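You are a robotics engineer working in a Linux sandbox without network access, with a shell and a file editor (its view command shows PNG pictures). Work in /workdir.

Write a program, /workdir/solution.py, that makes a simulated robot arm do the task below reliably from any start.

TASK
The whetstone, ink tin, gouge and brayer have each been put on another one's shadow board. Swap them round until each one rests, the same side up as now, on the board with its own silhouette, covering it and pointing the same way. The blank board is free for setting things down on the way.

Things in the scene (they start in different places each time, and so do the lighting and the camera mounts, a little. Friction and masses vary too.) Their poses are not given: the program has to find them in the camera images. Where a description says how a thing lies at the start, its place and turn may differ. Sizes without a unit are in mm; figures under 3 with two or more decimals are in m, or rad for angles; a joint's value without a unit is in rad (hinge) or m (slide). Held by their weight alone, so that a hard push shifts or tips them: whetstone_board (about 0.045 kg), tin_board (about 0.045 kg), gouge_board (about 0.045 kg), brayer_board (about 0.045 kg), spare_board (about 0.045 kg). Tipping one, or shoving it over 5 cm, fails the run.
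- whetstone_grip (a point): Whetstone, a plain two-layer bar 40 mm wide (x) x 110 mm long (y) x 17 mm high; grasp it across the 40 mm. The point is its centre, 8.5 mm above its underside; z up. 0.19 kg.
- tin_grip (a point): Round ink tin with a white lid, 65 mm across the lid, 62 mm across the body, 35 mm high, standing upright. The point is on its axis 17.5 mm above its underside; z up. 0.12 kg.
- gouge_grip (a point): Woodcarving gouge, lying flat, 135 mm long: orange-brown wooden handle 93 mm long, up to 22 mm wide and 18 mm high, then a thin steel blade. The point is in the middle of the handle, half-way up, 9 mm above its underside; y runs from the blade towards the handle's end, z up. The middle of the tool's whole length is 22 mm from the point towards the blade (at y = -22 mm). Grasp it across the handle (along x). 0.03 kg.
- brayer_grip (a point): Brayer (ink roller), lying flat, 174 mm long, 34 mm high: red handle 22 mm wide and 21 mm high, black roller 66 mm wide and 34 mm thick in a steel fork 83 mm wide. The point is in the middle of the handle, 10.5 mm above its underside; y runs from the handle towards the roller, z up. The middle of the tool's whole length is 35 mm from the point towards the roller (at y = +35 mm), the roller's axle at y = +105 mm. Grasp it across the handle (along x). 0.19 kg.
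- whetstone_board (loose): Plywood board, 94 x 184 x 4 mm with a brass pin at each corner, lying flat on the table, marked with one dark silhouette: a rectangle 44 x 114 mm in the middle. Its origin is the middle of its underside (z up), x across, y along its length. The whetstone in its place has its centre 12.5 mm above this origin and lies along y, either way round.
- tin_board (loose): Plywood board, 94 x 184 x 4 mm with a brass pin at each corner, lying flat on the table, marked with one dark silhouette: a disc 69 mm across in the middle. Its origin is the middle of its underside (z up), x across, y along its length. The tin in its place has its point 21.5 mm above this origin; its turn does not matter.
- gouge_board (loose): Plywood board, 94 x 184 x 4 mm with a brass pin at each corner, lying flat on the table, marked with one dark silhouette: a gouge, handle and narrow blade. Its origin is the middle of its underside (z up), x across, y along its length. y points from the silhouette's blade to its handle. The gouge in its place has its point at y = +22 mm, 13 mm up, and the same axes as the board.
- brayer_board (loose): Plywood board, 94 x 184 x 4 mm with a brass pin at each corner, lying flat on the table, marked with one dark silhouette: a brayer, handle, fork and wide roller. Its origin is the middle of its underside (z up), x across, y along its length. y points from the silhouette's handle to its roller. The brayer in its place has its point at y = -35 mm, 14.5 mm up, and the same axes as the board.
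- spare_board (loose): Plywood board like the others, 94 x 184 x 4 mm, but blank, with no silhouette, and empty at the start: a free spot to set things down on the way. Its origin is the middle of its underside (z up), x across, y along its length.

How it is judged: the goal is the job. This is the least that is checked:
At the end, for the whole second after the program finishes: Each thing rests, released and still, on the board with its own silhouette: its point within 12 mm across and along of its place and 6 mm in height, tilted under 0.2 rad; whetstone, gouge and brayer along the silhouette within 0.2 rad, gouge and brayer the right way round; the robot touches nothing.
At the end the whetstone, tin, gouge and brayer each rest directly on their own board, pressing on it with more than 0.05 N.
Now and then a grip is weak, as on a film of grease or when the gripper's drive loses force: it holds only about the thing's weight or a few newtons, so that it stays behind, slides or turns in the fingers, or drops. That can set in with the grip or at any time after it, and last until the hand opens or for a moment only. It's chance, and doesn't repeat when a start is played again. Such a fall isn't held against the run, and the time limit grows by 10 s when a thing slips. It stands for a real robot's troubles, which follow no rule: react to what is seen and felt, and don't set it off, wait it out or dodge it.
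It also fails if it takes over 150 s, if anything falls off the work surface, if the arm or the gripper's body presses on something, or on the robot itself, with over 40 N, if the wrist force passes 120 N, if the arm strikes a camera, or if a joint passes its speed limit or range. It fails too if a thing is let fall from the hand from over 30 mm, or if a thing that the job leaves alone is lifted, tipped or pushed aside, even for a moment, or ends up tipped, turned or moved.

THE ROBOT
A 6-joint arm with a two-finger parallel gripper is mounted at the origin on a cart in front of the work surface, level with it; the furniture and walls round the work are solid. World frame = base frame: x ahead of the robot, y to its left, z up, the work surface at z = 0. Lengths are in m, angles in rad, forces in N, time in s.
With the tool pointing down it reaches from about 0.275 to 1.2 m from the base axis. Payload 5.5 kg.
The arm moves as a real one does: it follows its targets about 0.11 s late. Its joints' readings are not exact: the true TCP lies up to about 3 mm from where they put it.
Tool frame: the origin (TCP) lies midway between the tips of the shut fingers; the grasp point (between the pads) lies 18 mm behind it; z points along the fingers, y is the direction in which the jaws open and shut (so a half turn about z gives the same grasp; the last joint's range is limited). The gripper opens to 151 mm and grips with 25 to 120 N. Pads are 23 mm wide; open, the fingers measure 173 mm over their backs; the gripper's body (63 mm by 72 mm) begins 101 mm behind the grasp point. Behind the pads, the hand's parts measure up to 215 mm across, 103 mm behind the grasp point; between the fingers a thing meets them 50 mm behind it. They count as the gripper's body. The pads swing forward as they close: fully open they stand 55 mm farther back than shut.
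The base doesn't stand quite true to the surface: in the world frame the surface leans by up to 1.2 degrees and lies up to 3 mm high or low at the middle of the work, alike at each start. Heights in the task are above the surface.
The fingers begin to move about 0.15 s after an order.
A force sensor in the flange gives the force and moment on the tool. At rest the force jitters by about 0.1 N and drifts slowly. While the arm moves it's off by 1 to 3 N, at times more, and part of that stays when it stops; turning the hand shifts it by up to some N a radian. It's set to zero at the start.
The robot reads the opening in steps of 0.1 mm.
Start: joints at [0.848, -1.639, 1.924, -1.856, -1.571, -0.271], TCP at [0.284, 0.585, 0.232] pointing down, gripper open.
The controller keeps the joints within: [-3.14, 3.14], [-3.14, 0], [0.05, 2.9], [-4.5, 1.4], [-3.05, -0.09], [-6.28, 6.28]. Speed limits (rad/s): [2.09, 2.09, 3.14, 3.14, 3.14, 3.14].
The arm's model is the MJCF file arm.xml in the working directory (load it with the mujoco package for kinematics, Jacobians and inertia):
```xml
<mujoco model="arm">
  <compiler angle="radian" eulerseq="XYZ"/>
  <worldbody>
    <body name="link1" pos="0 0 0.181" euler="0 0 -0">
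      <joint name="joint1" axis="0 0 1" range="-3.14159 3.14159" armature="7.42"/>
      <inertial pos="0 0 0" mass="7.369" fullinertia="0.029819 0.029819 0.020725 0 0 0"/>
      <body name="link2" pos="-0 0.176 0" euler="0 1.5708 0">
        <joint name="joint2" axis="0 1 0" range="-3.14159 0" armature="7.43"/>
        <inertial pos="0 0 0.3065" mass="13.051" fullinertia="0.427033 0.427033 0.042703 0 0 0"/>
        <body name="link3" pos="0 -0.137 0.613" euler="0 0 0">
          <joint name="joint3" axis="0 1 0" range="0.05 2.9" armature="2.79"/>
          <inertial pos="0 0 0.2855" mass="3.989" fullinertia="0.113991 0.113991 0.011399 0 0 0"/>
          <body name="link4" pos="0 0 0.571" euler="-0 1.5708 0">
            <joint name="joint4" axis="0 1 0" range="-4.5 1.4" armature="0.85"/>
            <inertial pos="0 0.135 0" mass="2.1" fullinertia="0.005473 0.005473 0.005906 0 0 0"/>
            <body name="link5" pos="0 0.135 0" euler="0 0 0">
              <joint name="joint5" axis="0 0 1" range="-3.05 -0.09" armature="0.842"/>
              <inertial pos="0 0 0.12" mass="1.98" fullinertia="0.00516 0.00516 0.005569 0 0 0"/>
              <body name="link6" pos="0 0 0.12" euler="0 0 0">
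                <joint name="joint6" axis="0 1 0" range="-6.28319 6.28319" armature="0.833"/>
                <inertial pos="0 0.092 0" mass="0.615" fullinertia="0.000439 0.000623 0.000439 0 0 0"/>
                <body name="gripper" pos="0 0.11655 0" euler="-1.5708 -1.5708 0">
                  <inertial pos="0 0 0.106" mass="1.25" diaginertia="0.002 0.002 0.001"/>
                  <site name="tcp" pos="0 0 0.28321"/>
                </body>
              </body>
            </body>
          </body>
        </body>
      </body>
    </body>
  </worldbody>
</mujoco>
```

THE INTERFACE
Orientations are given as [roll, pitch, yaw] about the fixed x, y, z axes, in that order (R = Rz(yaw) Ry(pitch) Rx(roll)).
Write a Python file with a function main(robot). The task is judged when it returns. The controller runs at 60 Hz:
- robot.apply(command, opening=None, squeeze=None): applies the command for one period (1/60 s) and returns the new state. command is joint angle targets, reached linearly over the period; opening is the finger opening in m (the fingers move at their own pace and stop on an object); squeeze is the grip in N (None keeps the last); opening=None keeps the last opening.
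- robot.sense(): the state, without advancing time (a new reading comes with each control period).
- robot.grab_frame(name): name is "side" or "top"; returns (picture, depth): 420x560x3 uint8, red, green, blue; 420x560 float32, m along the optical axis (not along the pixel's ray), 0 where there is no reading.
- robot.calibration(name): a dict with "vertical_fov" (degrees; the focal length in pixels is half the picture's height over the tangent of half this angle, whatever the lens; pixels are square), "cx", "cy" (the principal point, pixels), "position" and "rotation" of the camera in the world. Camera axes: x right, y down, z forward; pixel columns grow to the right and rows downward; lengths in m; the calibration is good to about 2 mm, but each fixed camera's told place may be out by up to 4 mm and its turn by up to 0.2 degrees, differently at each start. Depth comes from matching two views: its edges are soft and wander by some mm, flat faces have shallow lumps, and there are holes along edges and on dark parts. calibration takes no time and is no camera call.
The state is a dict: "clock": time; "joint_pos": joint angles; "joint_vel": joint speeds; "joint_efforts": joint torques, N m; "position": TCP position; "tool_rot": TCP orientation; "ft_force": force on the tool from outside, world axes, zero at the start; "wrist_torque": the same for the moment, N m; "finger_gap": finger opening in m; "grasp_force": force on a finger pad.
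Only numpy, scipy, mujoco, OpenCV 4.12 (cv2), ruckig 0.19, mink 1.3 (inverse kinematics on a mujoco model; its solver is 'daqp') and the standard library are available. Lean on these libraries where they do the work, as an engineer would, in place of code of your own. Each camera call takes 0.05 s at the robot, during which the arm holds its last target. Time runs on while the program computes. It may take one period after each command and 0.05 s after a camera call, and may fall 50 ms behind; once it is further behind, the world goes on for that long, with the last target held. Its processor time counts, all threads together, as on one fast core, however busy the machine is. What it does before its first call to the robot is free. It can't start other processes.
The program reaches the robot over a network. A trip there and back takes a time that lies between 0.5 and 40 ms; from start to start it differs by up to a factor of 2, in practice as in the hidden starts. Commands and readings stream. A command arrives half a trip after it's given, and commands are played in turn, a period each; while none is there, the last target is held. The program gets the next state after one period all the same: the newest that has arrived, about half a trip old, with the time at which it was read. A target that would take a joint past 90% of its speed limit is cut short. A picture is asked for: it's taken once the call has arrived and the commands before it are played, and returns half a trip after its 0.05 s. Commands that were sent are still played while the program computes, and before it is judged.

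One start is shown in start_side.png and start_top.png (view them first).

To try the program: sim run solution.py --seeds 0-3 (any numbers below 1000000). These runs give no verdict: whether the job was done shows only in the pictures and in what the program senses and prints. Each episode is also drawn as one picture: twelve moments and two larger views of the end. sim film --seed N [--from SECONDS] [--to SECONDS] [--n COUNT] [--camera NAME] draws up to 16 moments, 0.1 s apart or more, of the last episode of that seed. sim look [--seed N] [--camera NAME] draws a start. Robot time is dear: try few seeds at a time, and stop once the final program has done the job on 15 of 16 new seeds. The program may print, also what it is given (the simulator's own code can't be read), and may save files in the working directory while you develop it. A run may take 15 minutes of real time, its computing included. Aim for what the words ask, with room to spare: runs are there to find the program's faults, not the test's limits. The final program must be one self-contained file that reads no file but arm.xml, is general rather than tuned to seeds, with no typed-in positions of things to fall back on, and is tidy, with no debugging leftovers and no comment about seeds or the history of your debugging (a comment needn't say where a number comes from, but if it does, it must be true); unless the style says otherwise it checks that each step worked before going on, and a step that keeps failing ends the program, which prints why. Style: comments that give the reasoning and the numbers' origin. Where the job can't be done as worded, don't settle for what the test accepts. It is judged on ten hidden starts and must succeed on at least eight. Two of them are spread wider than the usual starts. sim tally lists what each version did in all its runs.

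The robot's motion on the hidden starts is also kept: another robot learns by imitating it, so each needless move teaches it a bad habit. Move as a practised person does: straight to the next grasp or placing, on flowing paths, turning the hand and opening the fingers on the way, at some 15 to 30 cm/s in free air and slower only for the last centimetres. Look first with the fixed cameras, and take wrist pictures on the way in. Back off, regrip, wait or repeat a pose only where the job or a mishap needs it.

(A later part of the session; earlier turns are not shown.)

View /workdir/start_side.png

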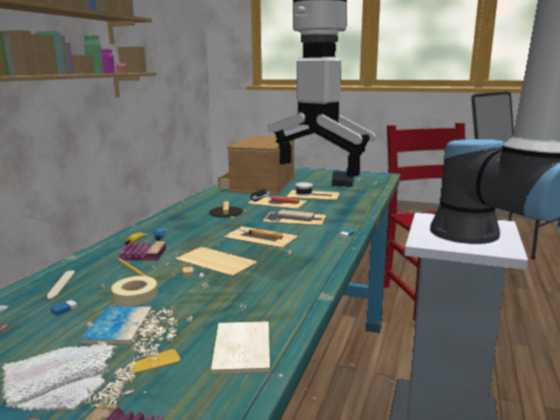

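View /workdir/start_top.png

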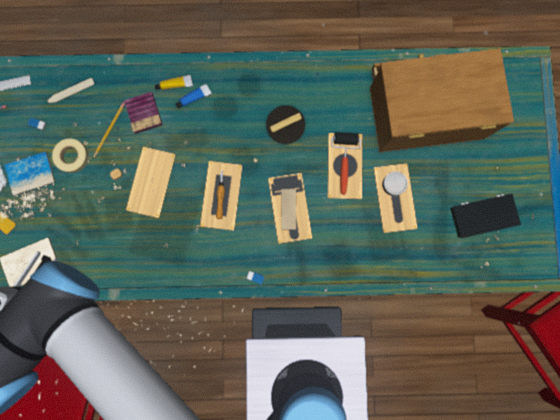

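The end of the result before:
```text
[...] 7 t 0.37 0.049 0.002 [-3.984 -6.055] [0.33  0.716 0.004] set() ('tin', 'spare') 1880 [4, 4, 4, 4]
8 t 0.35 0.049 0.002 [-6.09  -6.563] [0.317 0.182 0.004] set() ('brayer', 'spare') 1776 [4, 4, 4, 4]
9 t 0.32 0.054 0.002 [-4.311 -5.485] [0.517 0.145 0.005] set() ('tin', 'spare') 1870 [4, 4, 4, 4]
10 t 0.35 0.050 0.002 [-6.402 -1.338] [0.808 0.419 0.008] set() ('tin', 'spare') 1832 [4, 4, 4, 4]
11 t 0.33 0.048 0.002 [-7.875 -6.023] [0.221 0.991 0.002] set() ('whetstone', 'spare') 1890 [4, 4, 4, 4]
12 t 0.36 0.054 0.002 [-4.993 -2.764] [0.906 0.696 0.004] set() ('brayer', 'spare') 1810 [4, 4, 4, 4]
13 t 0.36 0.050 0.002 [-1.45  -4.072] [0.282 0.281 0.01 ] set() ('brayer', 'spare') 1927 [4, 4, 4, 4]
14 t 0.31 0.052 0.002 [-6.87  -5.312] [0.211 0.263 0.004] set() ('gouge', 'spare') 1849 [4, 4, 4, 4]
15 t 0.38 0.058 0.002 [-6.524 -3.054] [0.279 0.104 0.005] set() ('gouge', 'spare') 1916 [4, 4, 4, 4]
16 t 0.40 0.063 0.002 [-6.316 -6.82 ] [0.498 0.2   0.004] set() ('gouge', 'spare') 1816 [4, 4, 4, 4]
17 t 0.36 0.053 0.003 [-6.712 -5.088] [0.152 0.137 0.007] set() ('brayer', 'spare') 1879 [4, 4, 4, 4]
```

View /workdir/m0.png

View /workdir/m1.png

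View /workdir/m2.png

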